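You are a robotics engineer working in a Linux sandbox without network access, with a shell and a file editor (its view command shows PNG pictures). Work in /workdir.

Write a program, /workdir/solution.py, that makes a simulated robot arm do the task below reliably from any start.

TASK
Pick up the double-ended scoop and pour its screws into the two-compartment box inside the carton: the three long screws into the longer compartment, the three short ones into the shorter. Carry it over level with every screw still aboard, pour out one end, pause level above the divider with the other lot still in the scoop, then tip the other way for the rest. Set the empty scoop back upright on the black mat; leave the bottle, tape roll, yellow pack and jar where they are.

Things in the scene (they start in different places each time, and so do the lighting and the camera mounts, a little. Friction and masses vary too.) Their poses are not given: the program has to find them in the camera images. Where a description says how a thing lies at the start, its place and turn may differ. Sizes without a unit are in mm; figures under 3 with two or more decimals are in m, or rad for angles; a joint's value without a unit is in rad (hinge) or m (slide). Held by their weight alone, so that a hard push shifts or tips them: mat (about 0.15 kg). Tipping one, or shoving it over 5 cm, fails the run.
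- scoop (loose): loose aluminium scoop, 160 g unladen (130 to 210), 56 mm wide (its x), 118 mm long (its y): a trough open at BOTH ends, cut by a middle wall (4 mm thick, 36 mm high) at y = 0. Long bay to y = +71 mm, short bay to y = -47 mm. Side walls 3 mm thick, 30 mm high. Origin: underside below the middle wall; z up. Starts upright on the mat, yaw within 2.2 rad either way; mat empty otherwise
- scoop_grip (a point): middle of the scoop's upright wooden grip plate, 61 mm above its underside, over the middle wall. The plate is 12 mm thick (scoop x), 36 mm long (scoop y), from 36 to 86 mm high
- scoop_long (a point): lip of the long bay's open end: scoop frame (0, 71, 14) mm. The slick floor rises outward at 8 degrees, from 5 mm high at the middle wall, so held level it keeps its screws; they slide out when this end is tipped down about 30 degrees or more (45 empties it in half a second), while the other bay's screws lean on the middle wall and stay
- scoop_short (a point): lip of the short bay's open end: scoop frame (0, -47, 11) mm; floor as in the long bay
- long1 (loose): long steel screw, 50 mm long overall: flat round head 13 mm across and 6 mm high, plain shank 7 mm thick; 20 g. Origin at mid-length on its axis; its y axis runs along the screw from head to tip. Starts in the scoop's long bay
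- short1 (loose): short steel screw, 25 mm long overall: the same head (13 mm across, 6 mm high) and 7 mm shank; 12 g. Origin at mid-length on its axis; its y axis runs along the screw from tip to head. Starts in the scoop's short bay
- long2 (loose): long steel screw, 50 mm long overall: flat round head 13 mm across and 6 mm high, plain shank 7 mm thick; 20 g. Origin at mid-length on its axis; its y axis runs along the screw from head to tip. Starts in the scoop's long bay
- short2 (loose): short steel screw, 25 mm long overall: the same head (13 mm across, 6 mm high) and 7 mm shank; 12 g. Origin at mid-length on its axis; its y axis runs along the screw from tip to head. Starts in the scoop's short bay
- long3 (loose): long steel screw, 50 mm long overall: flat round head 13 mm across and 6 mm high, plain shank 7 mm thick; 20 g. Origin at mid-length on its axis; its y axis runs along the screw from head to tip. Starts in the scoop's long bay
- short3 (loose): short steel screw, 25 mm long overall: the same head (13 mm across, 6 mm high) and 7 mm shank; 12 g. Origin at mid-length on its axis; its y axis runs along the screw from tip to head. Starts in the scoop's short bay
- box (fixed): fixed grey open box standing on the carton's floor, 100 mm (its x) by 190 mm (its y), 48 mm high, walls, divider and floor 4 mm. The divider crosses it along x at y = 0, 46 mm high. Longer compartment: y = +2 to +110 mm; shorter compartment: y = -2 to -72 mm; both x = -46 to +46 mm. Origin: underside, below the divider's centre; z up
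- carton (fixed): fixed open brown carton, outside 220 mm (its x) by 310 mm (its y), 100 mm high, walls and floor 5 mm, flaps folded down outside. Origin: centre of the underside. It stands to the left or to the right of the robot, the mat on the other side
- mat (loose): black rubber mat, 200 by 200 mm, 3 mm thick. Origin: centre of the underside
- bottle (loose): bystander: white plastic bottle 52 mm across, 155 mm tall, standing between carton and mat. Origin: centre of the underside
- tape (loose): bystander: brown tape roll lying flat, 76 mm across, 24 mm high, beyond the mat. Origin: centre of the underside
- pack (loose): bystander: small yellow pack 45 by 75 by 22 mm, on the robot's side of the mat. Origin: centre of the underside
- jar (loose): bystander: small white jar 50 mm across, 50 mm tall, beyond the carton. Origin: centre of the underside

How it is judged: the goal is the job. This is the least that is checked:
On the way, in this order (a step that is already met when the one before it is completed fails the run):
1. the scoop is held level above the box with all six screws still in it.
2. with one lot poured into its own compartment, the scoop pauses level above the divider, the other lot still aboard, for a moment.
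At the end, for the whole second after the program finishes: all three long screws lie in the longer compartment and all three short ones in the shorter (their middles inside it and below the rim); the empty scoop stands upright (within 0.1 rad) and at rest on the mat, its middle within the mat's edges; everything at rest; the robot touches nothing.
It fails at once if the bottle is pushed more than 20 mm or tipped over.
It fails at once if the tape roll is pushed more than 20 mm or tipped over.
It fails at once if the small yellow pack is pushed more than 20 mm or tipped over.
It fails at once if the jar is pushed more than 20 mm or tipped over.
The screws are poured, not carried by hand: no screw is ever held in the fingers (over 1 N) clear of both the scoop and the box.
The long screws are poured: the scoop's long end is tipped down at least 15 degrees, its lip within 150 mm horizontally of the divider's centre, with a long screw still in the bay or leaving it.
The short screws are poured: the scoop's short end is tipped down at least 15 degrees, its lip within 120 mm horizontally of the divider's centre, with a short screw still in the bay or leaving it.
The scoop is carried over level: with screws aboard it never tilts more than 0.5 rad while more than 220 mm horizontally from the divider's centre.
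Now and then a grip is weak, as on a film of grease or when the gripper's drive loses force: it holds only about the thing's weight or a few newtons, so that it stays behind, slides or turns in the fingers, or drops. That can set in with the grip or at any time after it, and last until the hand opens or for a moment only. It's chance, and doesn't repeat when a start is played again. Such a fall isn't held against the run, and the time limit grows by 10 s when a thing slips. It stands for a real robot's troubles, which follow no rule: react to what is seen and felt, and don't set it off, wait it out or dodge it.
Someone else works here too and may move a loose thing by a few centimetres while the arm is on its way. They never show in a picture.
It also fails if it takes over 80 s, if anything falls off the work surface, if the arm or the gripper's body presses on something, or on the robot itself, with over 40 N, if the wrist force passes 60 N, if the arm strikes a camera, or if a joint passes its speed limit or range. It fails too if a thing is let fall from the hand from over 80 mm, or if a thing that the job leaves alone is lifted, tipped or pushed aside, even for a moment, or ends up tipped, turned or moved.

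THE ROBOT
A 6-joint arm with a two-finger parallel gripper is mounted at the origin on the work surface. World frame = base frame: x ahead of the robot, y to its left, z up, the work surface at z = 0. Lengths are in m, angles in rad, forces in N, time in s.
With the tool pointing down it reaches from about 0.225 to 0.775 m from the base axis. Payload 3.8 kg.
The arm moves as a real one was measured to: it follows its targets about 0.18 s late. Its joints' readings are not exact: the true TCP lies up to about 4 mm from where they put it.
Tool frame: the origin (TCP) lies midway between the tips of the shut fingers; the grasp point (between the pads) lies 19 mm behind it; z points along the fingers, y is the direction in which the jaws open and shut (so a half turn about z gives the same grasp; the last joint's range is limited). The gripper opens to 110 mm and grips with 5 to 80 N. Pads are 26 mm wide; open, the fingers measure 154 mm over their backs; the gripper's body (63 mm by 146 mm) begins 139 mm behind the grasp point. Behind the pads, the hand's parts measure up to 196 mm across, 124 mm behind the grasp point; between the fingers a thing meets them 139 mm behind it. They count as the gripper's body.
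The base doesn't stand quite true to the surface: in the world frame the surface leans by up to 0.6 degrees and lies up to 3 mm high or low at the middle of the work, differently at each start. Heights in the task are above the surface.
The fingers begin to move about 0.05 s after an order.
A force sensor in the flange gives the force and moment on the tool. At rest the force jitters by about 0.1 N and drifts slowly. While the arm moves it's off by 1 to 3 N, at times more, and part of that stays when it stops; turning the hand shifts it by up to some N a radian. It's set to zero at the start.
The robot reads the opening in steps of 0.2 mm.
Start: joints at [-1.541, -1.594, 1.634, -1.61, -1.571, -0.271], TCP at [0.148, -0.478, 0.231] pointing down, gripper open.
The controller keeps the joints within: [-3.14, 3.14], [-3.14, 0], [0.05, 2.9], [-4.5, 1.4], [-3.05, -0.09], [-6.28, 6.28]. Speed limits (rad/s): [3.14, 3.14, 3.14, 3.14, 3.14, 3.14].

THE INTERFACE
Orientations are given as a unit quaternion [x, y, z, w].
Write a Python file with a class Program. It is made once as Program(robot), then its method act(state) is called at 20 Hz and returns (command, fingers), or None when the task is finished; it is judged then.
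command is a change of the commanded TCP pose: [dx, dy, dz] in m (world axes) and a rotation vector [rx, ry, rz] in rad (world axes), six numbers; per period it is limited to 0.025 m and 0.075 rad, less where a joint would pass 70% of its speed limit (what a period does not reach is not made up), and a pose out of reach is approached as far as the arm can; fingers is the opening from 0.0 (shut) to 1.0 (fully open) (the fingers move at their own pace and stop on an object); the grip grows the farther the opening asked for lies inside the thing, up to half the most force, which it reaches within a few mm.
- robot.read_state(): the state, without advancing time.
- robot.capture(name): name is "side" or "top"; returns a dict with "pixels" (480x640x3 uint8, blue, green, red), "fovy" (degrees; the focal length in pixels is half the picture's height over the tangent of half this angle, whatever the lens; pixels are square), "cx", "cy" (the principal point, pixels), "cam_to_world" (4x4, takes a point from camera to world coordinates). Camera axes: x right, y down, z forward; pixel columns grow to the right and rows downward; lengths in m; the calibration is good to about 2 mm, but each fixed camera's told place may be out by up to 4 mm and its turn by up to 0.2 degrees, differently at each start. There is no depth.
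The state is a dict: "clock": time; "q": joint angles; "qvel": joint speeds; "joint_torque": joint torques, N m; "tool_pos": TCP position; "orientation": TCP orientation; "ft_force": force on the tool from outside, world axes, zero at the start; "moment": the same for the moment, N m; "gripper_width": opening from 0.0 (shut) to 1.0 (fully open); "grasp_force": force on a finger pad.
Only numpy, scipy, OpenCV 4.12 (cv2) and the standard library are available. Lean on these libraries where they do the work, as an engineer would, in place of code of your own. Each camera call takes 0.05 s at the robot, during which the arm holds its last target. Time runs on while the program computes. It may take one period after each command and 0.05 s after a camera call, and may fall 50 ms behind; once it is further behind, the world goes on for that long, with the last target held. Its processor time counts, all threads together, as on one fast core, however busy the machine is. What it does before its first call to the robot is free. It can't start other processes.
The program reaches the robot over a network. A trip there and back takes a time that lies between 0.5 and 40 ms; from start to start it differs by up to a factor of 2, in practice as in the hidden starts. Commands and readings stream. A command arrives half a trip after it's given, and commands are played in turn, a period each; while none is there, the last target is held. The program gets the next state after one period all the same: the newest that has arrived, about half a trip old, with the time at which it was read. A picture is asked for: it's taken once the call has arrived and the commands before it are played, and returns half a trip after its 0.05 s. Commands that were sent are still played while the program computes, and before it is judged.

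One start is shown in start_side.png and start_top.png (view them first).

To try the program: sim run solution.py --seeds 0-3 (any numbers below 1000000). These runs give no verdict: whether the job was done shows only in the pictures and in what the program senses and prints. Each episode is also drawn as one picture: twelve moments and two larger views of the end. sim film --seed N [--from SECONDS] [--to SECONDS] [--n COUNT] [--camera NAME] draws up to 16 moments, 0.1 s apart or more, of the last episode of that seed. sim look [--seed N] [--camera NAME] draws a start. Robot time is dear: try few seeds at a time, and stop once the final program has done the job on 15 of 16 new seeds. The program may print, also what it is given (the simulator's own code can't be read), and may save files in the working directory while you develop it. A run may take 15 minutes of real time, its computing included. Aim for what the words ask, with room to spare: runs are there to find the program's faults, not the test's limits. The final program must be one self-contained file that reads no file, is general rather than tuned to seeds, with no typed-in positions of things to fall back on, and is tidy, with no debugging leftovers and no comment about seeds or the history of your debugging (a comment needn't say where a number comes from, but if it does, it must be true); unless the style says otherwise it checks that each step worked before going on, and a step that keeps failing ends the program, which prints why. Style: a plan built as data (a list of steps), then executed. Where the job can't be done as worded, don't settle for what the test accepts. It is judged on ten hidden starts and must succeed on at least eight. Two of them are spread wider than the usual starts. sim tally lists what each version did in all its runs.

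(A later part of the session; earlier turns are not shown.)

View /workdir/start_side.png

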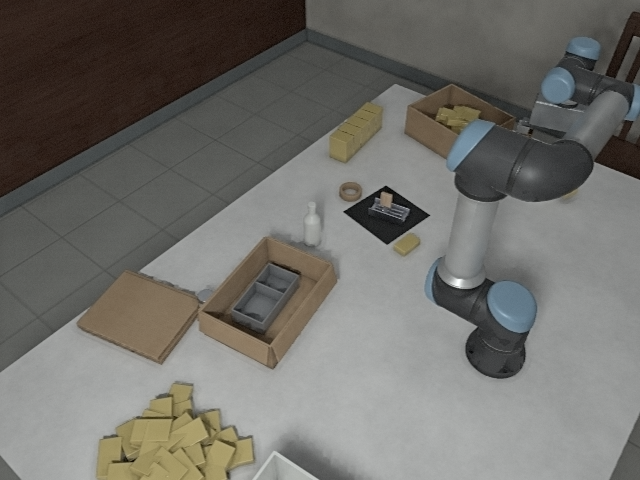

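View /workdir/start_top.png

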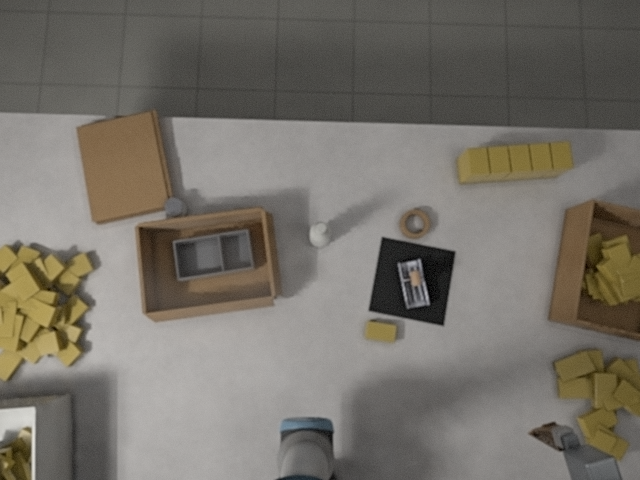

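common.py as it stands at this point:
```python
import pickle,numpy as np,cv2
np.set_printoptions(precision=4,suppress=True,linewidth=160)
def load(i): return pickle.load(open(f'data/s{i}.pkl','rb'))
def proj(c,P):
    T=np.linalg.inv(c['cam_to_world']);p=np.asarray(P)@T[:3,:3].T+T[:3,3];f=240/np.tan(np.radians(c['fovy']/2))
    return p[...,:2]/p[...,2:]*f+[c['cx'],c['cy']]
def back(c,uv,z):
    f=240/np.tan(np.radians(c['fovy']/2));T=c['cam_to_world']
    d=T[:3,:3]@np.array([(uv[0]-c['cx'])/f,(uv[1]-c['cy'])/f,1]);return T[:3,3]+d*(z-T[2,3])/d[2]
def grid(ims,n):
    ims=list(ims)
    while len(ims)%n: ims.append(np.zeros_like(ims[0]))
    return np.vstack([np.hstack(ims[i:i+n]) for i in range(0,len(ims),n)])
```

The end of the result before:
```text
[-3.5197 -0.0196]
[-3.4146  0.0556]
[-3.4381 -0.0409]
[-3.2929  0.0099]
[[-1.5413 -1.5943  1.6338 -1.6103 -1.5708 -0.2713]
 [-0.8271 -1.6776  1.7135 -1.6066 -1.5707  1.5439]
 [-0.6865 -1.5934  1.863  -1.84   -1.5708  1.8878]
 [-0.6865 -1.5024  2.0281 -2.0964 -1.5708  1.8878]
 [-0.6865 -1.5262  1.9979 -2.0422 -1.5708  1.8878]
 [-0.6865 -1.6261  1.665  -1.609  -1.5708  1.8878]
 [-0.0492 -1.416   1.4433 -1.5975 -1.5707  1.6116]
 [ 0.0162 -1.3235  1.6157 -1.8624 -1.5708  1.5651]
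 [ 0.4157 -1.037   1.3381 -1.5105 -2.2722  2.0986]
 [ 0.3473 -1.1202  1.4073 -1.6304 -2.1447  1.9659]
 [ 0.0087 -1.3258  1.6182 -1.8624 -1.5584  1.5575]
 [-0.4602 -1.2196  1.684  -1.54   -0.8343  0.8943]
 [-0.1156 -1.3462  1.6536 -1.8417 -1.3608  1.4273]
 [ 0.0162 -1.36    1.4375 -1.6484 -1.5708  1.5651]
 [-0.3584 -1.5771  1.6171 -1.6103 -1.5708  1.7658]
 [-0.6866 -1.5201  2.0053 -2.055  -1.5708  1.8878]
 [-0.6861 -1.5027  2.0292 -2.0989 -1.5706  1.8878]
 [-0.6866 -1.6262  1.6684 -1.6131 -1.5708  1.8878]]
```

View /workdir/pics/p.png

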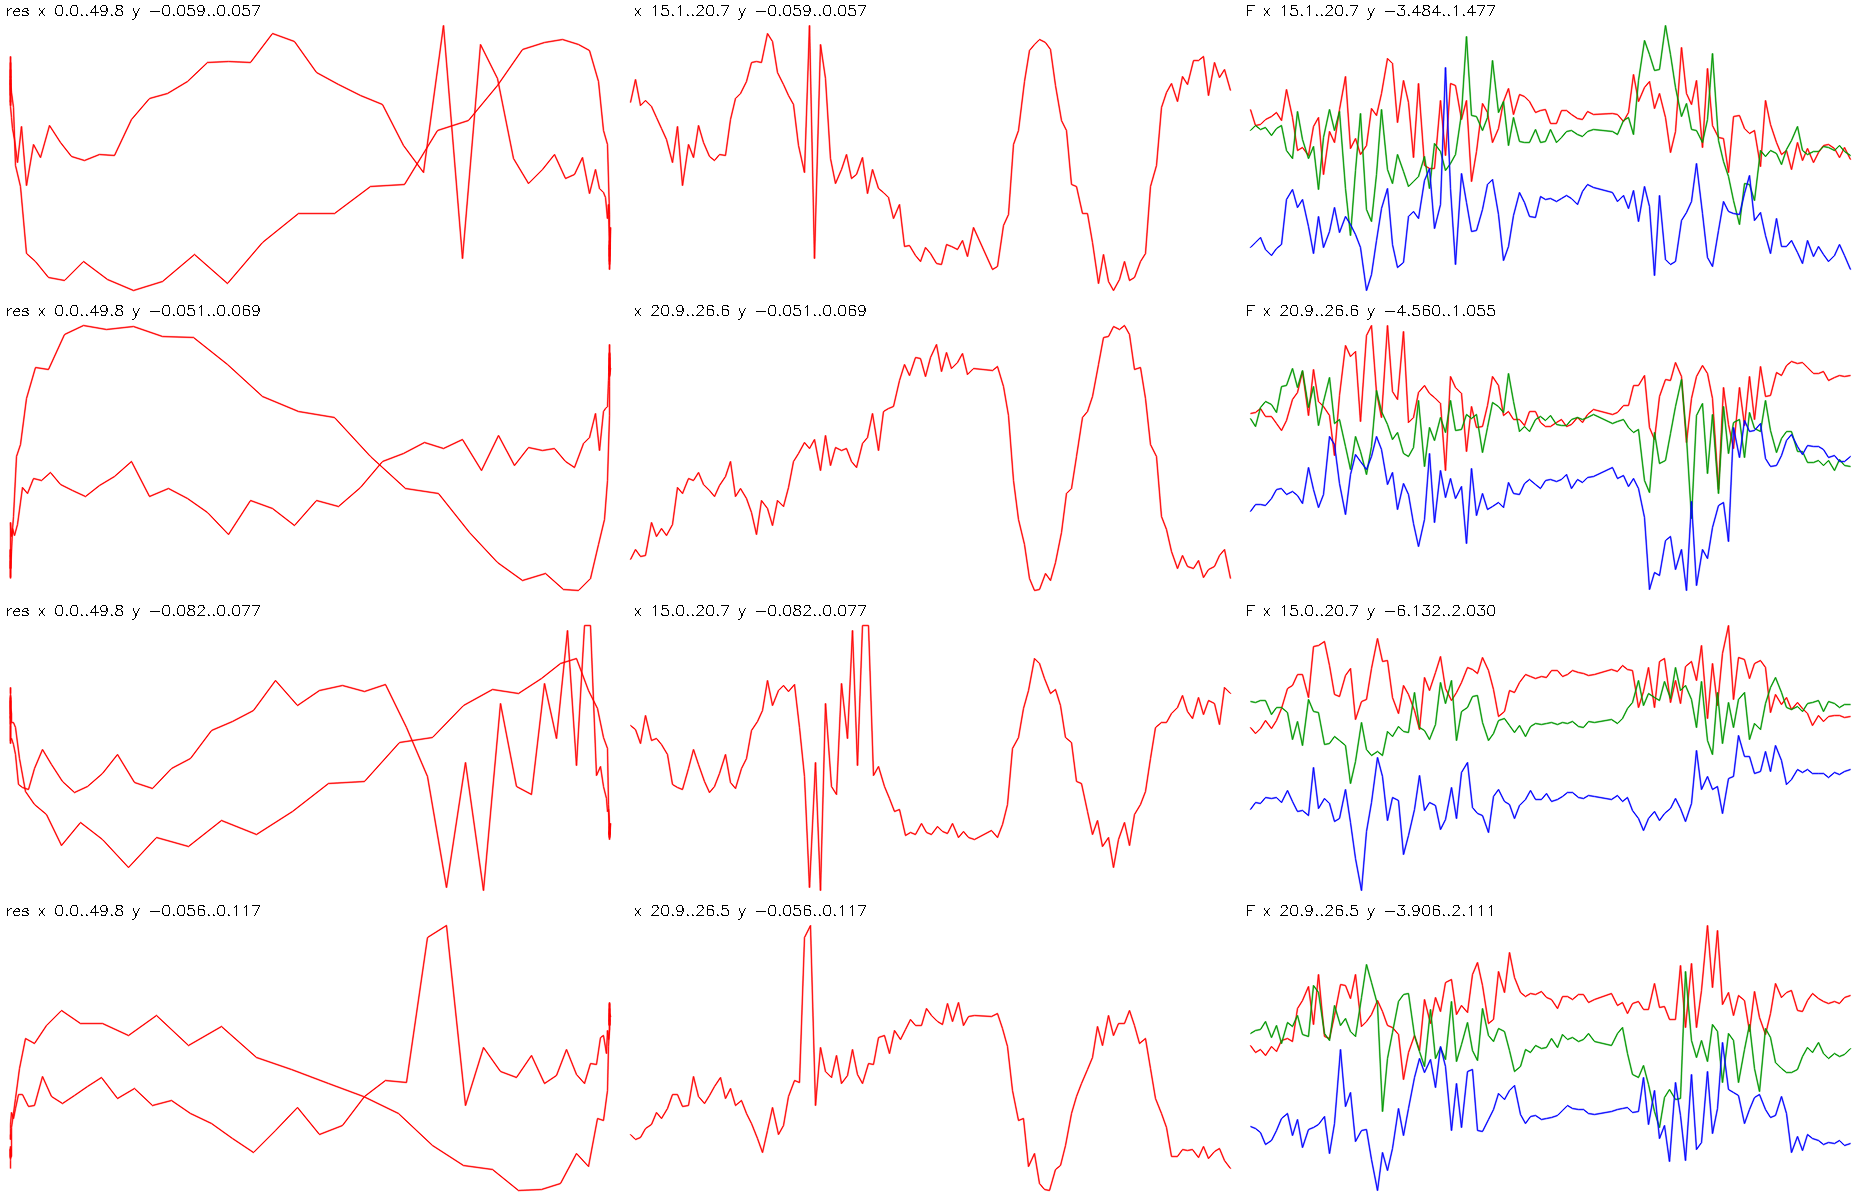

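```bash
cd /workdir; cat > part1.py <<'E'
"""Pour a double-ended scoop's long and short screws into the two compartments of a box.

The job is the list PLAN at the end of this file. Every step checks its own result; when one
fails, the list RECOVERY frees the hand and the plan is taken up again without the pours that
are done. Units are metres, radians, newtons and seconds unless stated otherwise.
"""
from dataclasses import dataclass
from typing import Callable, Optional

import cv2
import numpy as np
from scipy import ndimage, optimize
from scipy.spatial.transform import Rotation as Rot

cv2.setNumThreads(1)


class StepFailed(Exception):
    """A step did not have the result it should; the message says why."""


# ---------------------------------------------------------------- geometry

class Pose:
    """A rigid transform, or a batch of them."""

    def __init__(self, pos, rot=Rot.identity()):
        self.pos, self.rot = np.array(pos, float), rot

    @classmethod
    def level(cls, x, y, z, yaw):
        return cls(np.stack(np.broadcast_arrays(x, y, z), -1), Rot.from_euler("z", yaw))

    def __mul__(self, other):
        return Pose(self.pos + self.rot.apply(other.pos), self.rot * other.rot)

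    def inv(self):
        return Pose(-self.rot.inv().apply(self.pos), self.rot.inv())

    def apply(self, points):
        """Transform an array of points; a batch of poses adds a leading axis."""
        moved = np.reshape(points, (-1, 3)) @ self.rot.inv().as_matrix() + self.pos[..., None, :]
        return moved.reshape(self.pos.shape[:-1] + np.shape(points))

    def at_height(self, z):
        return Pose([*self.pos[:2], z], self.rot)

    def raised(self, dz):
        return self.at_height(self.pos[2] + dz)

    @property
    def yaw(self):
        x, y, _ = self.rot.apply([1, 0, 0])
        return np.arctan2(y, x)

    @property
    def tilt(self):
        return np.arccos(np.clip(self.rot.as_matrix()[2, 2], -1, 1))


def lines(*ends, samples=10):
    """Points along straight edges whose ends are given in mm."""
    return np.array([np.linspace(a, b, samples) for a, b in ends]) / 1000


MAT_SIZE, MAT_TOP = 0.200, 0.003
BOX_SIZE, BOX_MIDDLE_Y = (0.100, 0.190), 0.019
BOX_FLOOR, BOX_RIM = 0.009, 0.053
# The box's frame lies on the work surface, below the divider's centre. The divider comes last.
BOX_RIMS = lines(((-48, -70, 53), (-48, 108, 53)), ((48, -70, 53), (48, 108, 53)),
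                 ((-44, 112, 53), (44, 112, 53)), ((-44, -74, 53), (44, -74, 53)),
                 ((-42, 0, 51), (42, 0, 51)), samples=24)

PLATE = Pose([0, 0, 0.061])
PLATE_CORE = lines(*[((0, y, 41), (0, y, 81)) for y in (-14, 0, 14)], samples=4)
SCOOP_RIMS = lines(*[((x, a, 30), (x, b, 30))
                     for x in (-26.5, 26.5) for a, b in ((-46, -8), (-6, 31), (33, 70))])
SCOOP_LIPS = lines(((-24, 71, 13), (24, 71, 13)), ((-24, -47, 10), (24, -47, 10)))
SCOOP_OTHER_EDGES = lines(((-25, 0, 36), (-8, 0, 36)), ((8, 0, 36), (25, 0, 36)),
                          *[((x, -45, 0), (x, 69, 0)) for x in (-28, 28)],
                          *[((x, y, 2), (x, y, 29)) for x in (-27, 27) for y in (-47, 71)])
SCOOP_EDGES = np.vstack([SCOOP_RIMS, SCOOP_LIPS, SCOOP_OTHER_EDGES])
SCOOP_CORNERS = np.array([(x, y, 0) for x in (-0.028, 0.028) for y in (-0.047, 0.071)])


# ---------------------------------------------------------------- vision

def read_pixels(image, pixels):
    """Interpolate an image at an array of (column, row) places."""
    places = pixels.reshape(len(pixels), -1, 2).astype(np.float32)
    values = cv2.remap(image, places, None, cv2.INTER_LINEAR, borderMode=cv2.BORDER_REPLICATE)
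    return values.reshape(pixels.shape[:-1])


class View:
    """The mean of a camera's pictures, with its geometry."""

    def __init__(self, shots, correction=0.0):
        shot = shots[0]
        self.bgr = np.mean([s["pixels"] for s in shots], axis=0, dtype=np.float32)
        self.focal = len(self.bgr) / 2 / np.tan(np.radians(shot["fovy"]) / 2)
        self.centre = np.array([shot["cx"], shot["cy"]])
        to_world = np.asarray(shot["cam_to_world"])
        self.axes, self.origin = to_world[:3, :3], to_world[:3, 3] + correction
        blue, green, red = cv2.split(cv2.GaussianBlur(self.bgr, (0, 0), 0.6))
        self.grey = (blue + green + red) / 3
        self.light = np.log(self.grey + 15)
        warmth = (red - blue) / (red + blue + 20)
        self.warmth = warmth - np.median(self.sample(warmth, work_area(0)[::8, ::8]))

    def project(self, points):
        local = (points - self.origin) @ self.axes
        return local[..., :2] / local[..., 2:] * self.focal + self.centre

    def sample(self, image, points):
        return read_pixels(image, self.project(points))

    def contrast(self, edges):
        """How much each edge looks like a bright line and like a step, and its length in pixels."""
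        pixels = self.project(edges)
        along = pixels[..., -1:, :] - pixels[..., :1, :]
        length = np.linalg.norm(along, axis=-1, keepdims=True)
        aside = 1.6 * along[..., ::-1] * [1, -1] / (length + 1e-9)
        left, middle, right = (read_pixels(self.light, pixels + k * aside) for k in (-1, 0, 1))
        line = np.tanh((middle - (left + right) / 2) / 0.2).mean(-1)
        step = np.abs(np.tanh((left - right) / 0.4).mean(-1))
        return line, step, length[..., 0, 0]


CELL = 0.0025


def work_area(z):
    """A level grid of points over all that the arm can reach ahead of it."""
    x, y = np.meshgrid(np.arange(0.1, 0.9, CELL), np.arange(-0.75, 0.75, CELL))
    return np.stack([x, y, np.full_like(x, z)], -1)


def maximise(score, low, high, effort=1):
    """Search a box of parameters for the best of a batched score; returns it and its place."""
    result = optimize.differential_evolution(
        lambda p: -score(p), list(zip(low, high)), popsize=20 * effort, maxiter=30 + 10 * effort,
        strategy="randtobest1bin", recombination=0.9, tol=0.003, rng=0, polish=False,
        vectorized=True, updating="deferred")
    return -result.fun, result.x


def find_rectangle(masks, size, z, name):
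    """The pose of the patch, in any of the masks of the work area, that best fits the size."""
    corner = work_area(z)[0, 0, :2]
    best, least = None, 0.35
    for mask in masks:
        mask = ndimage.binary_opening(mask, iterations=2).astype(np.uint8)
        for contour in cv2.findContours(mask, cv2.RETR_LIST, cv2.CHAIN_APPROX_SIMPLE)[0]:
            centre, (width, length), angle = cv2.minAreaRect(contour)
            if width > length:
                width, length, angle = length, width, angle + 90
            fill = cv2.contourArea(cv2.convexHull(contour)) / max(width * length, 1)
            misfit = np.abs(np.array([width, length]) * CELL / size - 1).sum() + 1 - fill
            if misfit < least:
                x, y = corner + np.array(centre) * CELL
                best, least = Pose.level(x, y, z, np.radians(angle)), misfit
    if best is None:
        raise StepFailed(f"the {name} is not to be seen")
    return best


def find_mat(top):
    """The mat is the dark, colourless square."""
    area = work_area(MAT_TOP)
    grey, colourless = top.sample(top.grey, area), top.sample(top.warmth, area) < 0.1
    masks = [colourless & (grey < share * np.median(grey)) for share in (0.35, 0.5, 0.65)]
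    return find_rectangle(masks, (MAT_SIZE, MAT_SIZE), MAT_TOP, "mat")


def find_box(top):
    """The box is the grey patch within brown; its rims fix the pose, its divider the way round."""
    warmth = top.sample(top.warmth, work_area(BOX_RIM))
    patch = find_rectangle([warmth < w for w in (0.06, 0.1, 0.14)], BOX_SIZE, BOX_RIM, "box")

    def score(p):
        return top.contrast(Pose.level(p[0], p[1], 0, p[2]).apply(BOX_RIMS))[0].mean(-1)

    fits, span = [], np.array([0.012, 0.014, 0.08])
    for turn in (0, np.pi):
        guess = patch * Pose.level(0, 0, 0, turn) * Pose([0, -BOX_MIDDLE_Y, 0])
        middle = np.array([*guess.pos[:2], guess.yaw])
        fits.append(maximise(score, middle - span, middle + span))
    (other, _), (best, (x, y, yaw)) = sorted(fits, key=lambda fit: fit[0])
    if best - other < 0.03:
        raise StepFailed("the box's divider is not to be seen")
    return Pose.level(x, y, 0, yaw)


def edge_match(view, scoop):
    """How well the scoop's edges show at that pose, up to 1."""
    line, step, length = view.contrast(scoop.apply(SCOOP_EDGES))
    rims = len(SCOOP_RIMS)
    others = np.average(np.maximum(line, step)[..., rims:], axis=-1,
                        weights=np.minimum(length[..., rims:], 16))
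    return (line[..., :rims].mean(-1) + others) / 2


def wood_match(view, points):
    """How much the colour seen at the points is that of wood, from 0 to 1."""
    return np.clip(view.sample(view.warmth, points) / 0.15, 0, 1)


def scoop_match(views, scoop):
    """How well the scoop's edges and wooden plate show at that pose, up to 1."""
    plate = scoop.apply(PLATE_CORE)
    return np.mean([edge_match(v, scoop) * (0.3 + 0.7 * wood_match(v, plate).mean((-2, -1)))
                    for v in views], axis=0)


def fit_scoop(views, guess, shift, turn, effort=1):
    """The best match and pose within a shift and a turn (each per axis) about the plate."""
    plate = guess * PLATE

    def pose(p):
        return Pose(plate.pos + p[:3].T, plate.rot * Rot.from_euler("xyz", p[3:].T)) * PLATE.inv()

    span = np.array([*shift, *turn])
    match, best = maximise(lambda p: scoop_match(views, pose(p)), -span, span, effort)
    return match, pose(best)


def find_standing_scoop(view, near, radius):
    """The best match and pose of an upright scoop, tried at the wood-coloured spots near a place."""
    area = work_area(near[2] + PLATE.pos[2])
    wood = wood_match(view, area) * view.sample(view.grey, area)
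    spot = cv2.GaussianBlur(wood, (0, 0), 3) - cv2.GaussianBlur(wood, (0, 0), 8)
    peak = (spot == ndimage.maximum_filter(spot, 7)) & (spot > 8)
    peak &= np.linalg.norm(area[..., :2] - near[:2], axis=-1) < radius
    yaws = np.linspace(-np.pi, np.pi, 72, endpoint=False)
    trials = []
    for x, y, _ in area[peak]:
        match = scoop_match([view], Pose.level(np.full_like(yaws, x), y, near[2], yaws))
        trials.append((match.max(), x, y, yaws[match.argmax()]))
    fits = [fit_scoop([view], Pose.level(x, y, near[2], yaw + turn), (0.008, 0.008, 0), (0, 0, 0.2))
            for _, x, y, yaw in sorted(trials)[-2:] for turn in (0, np.pi)]
    return max(fits, key=lambda fit: fit[0], default=(0.0, None))
E
cat > e1.py <<'E'
from common import *
from part1 import *
import time
def draw(v,P,L,w,k):
    c=np.round(v.project(P));im=cv2.resize(cv2.getRectSubPix(v.bgr.astype(np.uint8),(w,w),tuple(c+.5)),None,fx=k,fy=k,interpolation=cv2.INTER_CUBIC)
    for p in v.project(L.reshape(-1,3)): cv2.circle(im,tuple(np.round((p-c-.5+w/2)*k-.5).astype(int)),1,(0,255,0),-1)
    return im
if __name__=='__main__':
  ims=[]
  for i in range(20):
    d=load(i);t=time.process_time();top,side=View(d['top'][:2]),View(d['side'][:2])
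    mat=find_mat(top);box=find_box(top);t1=time.process_time()
    m,S=find_standing_scoop(top,mat.pos,.15);t2=time.process_time();m2,S2=find_standing_scoop(side,S.pos,.08);t3=time.process_time();m3,S3=find_standing_scoop(top,mat.pos,1);t4=time.process_time()
    fl=[fit_scoop([v],s*Pose.level(0,0,0,np.pi),(.008,.008,0),(0,0,.2))[0] for v,s in((top,S),(side,S2))]
    print(i,box.pos[:2],round(box.yaw,2),np.round([m,m2,m3,*fl],2),round(S.yaw,2),((S2.pos-S.pos)*1e3).round(1)[:2],round(S2.yaw-S.yaw,3),np.diff([t,t1,t2,t3,t4]).round(2))
    ims+=[draw(top,box.pos+[0,.02,.05],box.apply(BOX_RIMS),96,2),draw(top,S.pos+[0,0,.03],S.apply(SCOOP_EDGES[:8]),64,3),draw(side,S2.pos+[0,0,.03],S2.apply(SCOOP_EDGES[:8]),64,3)]
  cv2.imwrite('pics/z.png',grid(ims,9))
  for n in('-389','143'):
    L,I=pickle.load(open(f'log/t_{n}.pkl','rb'))
    GRIP=Pose([0,0,0.046],Rot.from_matrix([[0,1,0],[1,0,0],[0,0,-1]]))
    tool=lambda st:Pose(st['tool_pos'],Rot.from_quat(st['orientation']))
    if abs((tool([x for x in I if x[0]=='over'][0][1])*GRIP.inv()).yaw)>1.5: GRIP=GRIP*Pose.level(0,0,0,np.pi)
    for tag,st,t,s in I[5:14]:
        V=[View([t]),View([s])];E=tool(st)*GRIP.inv()
        def pose(p): return E*PLATE*Pose(p[:3].T,Rot.from_euler('x',p[3]))*PLATE.inv()
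        t=time.process_time();m,p=maximise(lambda p:sum(edge_match(v,pose(p)) for v in V),[-.005,-.025,-.035,-.9],[.005,.025,.008,.9],2)
        print(tag,round(m,2),(p[:3]*1e3).round(1),np.degrees(p[3]).round(1),[edge_match(v,pose(p)).round(2).item() for v in V],round(time.process_time()-t,2))
E
python3 e1.py
```

View /workdir/pics/z.png

```text
0 [ 0.5168 -0.1584] -0.11 [0.79 0.61 0.79 0.54 0.4 ] 1.55 [-8.8 -0.3] 0.01 [0.12 0.14 0.08 0.22]
1 [0.4414 0.2808] 0.13 [0.66 0.26 0.66 0.39 0.26] -1.5 [  5.5 -17.6] -0.443 [0.11 0.13 0.09 0.22]
2 [ 0.4502 -0.389 ] -0.16 [0.86 0.62 0.86 0.58 0.41] 1.69 [2.1 5.4] -0.005 [0.09 0.12 0.08 0.24]
3 [0.5771 0.1434] 0.02 [0.72 0.51 0.72 0.51 0.35] -1.01 [-2.7  1.2] 0.028 [0.1  0.12 0.1  0.21]
4 [ 0.4993 -0.2762] -0.17 [0.75 0.52 0.75 0.52 0.34] 1.75 [-0.6  3.6] -0.003 [0.11 0.12 0.14 0.2 ]
5 [0.5601 0.1413] -0.1 [0.59 0.3  0.59 0.41 0.3 ] -0.61 [1.3 2. ] 0.148 [0.07 0.14 0.16 0.2 ]
6 [ 0.5708 -0.2641] -0.14 [0.5  0.48 0.5  0.32 0.36] -1.89 [ 6.1 -0.3] 0.014 [0.08 0.16 0.08 0.21]
7 [0.44   0.2203] -0.15 [0.78 0.45 0.78 0.51 0.29] 2.12 [2.1 4.1] -0.029 [0.1  0.12 0.08 0.21]
8 [ 0.5391 -0.3718] 0.04 [0.73 0.49 0.73 0.5  0.3 ] -1.03 [-4.3 -3.3] 0.004 [0.1  0.12 0.07 0.22]
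9 [0.6289 0.1323] -0.01 [0.63 0.36 0.63 0.4  0.26] -0.57 [-7.7 13.4] 0.031 [0.08 0.13 0.12 0.21]
10 [ 0.5619 -0.2769] -0.11 [0.71 0.38 0.71 0.47 0.26] -1.28 [-4.8  8.8] -0.007 [0.09 0.12 0.09 0.19]
11 [ 0.4294 -0.2207] -0.13 [0.82 0.44 0.82 0.59 0.36] 0.52 [5.9 3.1] 0.017 [0.07 0.11 0.08 0.18]
12 [0.4513 0.1758] -0.2 [0.78 0.51 0.78 0.57 0.4 ] -0.29 [8.5 7.7] 0.038 [0.1  0.12 0.15 0.21]
13 [0.4228 0.3412] -0.17 [0.69 0.37 0.69 0.49 0.33] -0.13 [-4.1 -4.9] 0.093 [0.09 0.12 0.11 0.22]
14 [0.6606 0.1666] 0.16 [0.68 0.49 0.68 0.43 0.38] -1.0 [ 2.9 -3.5] -0.017 [0.09 0.12 0.08 0.2 ]
15 [ 0.4888 -0.1995] -0.16 [0.57 0.47 0.57 0.39 0.42] -0.51 [-5.1 -1.3] 0.052 [0.07 0.12 0.12 0.21]
16 [0.4738 0.1152] -0.12 [0.81 0.54 0.81 0.56 0.45] 0.78 [14.5 -7. ] -0.005 [0.07 0.12 0.08 0.19]
17 [ 0.5632 -0.3536] -0.13 [0.6  0.57 0.6  0.4  0.43] 0.31 [  9.5 -11.3] -0.002 [0.07 0.11 0.07 0.18]
18 [0.5766 0.2305] -0.07 [0.63 0.43 0.63 0.45 0.37] 0.98 [-1.8  6.9] -0.018 [0.07 0.12 0.07 0.23]
19 [0.5608 0.1475] -0.17 [0.75 0.56 0.75 0.51 0.32] -0.25 [ 2.8 -5.7] -0.001 [0.08 0.13 0.08 0.2 ]
lift 1.05 [  0.6 -13.5  -4.2] -1.7 [0.37, 0.68] 0.14
up 0.7 [  0.7 -13.2  -4. ] -2.7 [0.26, 0.44] 0.14
over 0.99 [  3.7 -15.9 -25.3] 46.1 [0.6, 0.39] 0.16
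long 0.64 [  3.9  16.6 -30.5] -28.5 [0.58, 0.06] 0.12
longback 0.82 [  3.8 -25.  -34. ] 49.6 [0.5, 0.32] 0.17
short 0.92 [  5.   24.9 -13.1] 23.1 [0.74, 0.18] 0.27
shortback 0.81 [  3.4  -9.6 -13.6] 24.9 [0.53, 0.29] 0.14
up2 0.58 [  3.7  -6.1 -18.2] 25.6 [0.43, 0.15] 0.17
low 1.06 [  1.1 -15.1  -6.8] 1.5 [0.36, 0.7] 0.11
lift 1.16 [ 0.3 -1.  -3.3] 1.4 [0.49, 0.67] 0.13
up 0.81 [ 1.5 -2.6 -6.9] 4.0 [0.49, 0.33] 0.14
over 0.77 [ 0.9 -0.2 -6.7] 1.0 [0.32, 0.45] 0.15
long 0.66 [  1.9   2.9 -12.5] 4.4 [0.25, 0.41] 0.13
longback 0.65 [ 0.8 -3.6 -6.7] 5.9 [0.3, 0.35] 0.16
short 0.69 [  2.   -0.7 -11.6] 5.8 [0.36, 0.32] 0.18
shortback 0.66 [ 0.9 -1.1 -6.5] 1.3 [0.28, 0.38] 0.17
up2 0.55 [-2.8  1.4 -3.2] 2.4 [0.18, 0.37] 0.16
low 1.13 [ 0.1 -0.8 -3.1] 2.2 [0.43, 0.7] 0.11
```

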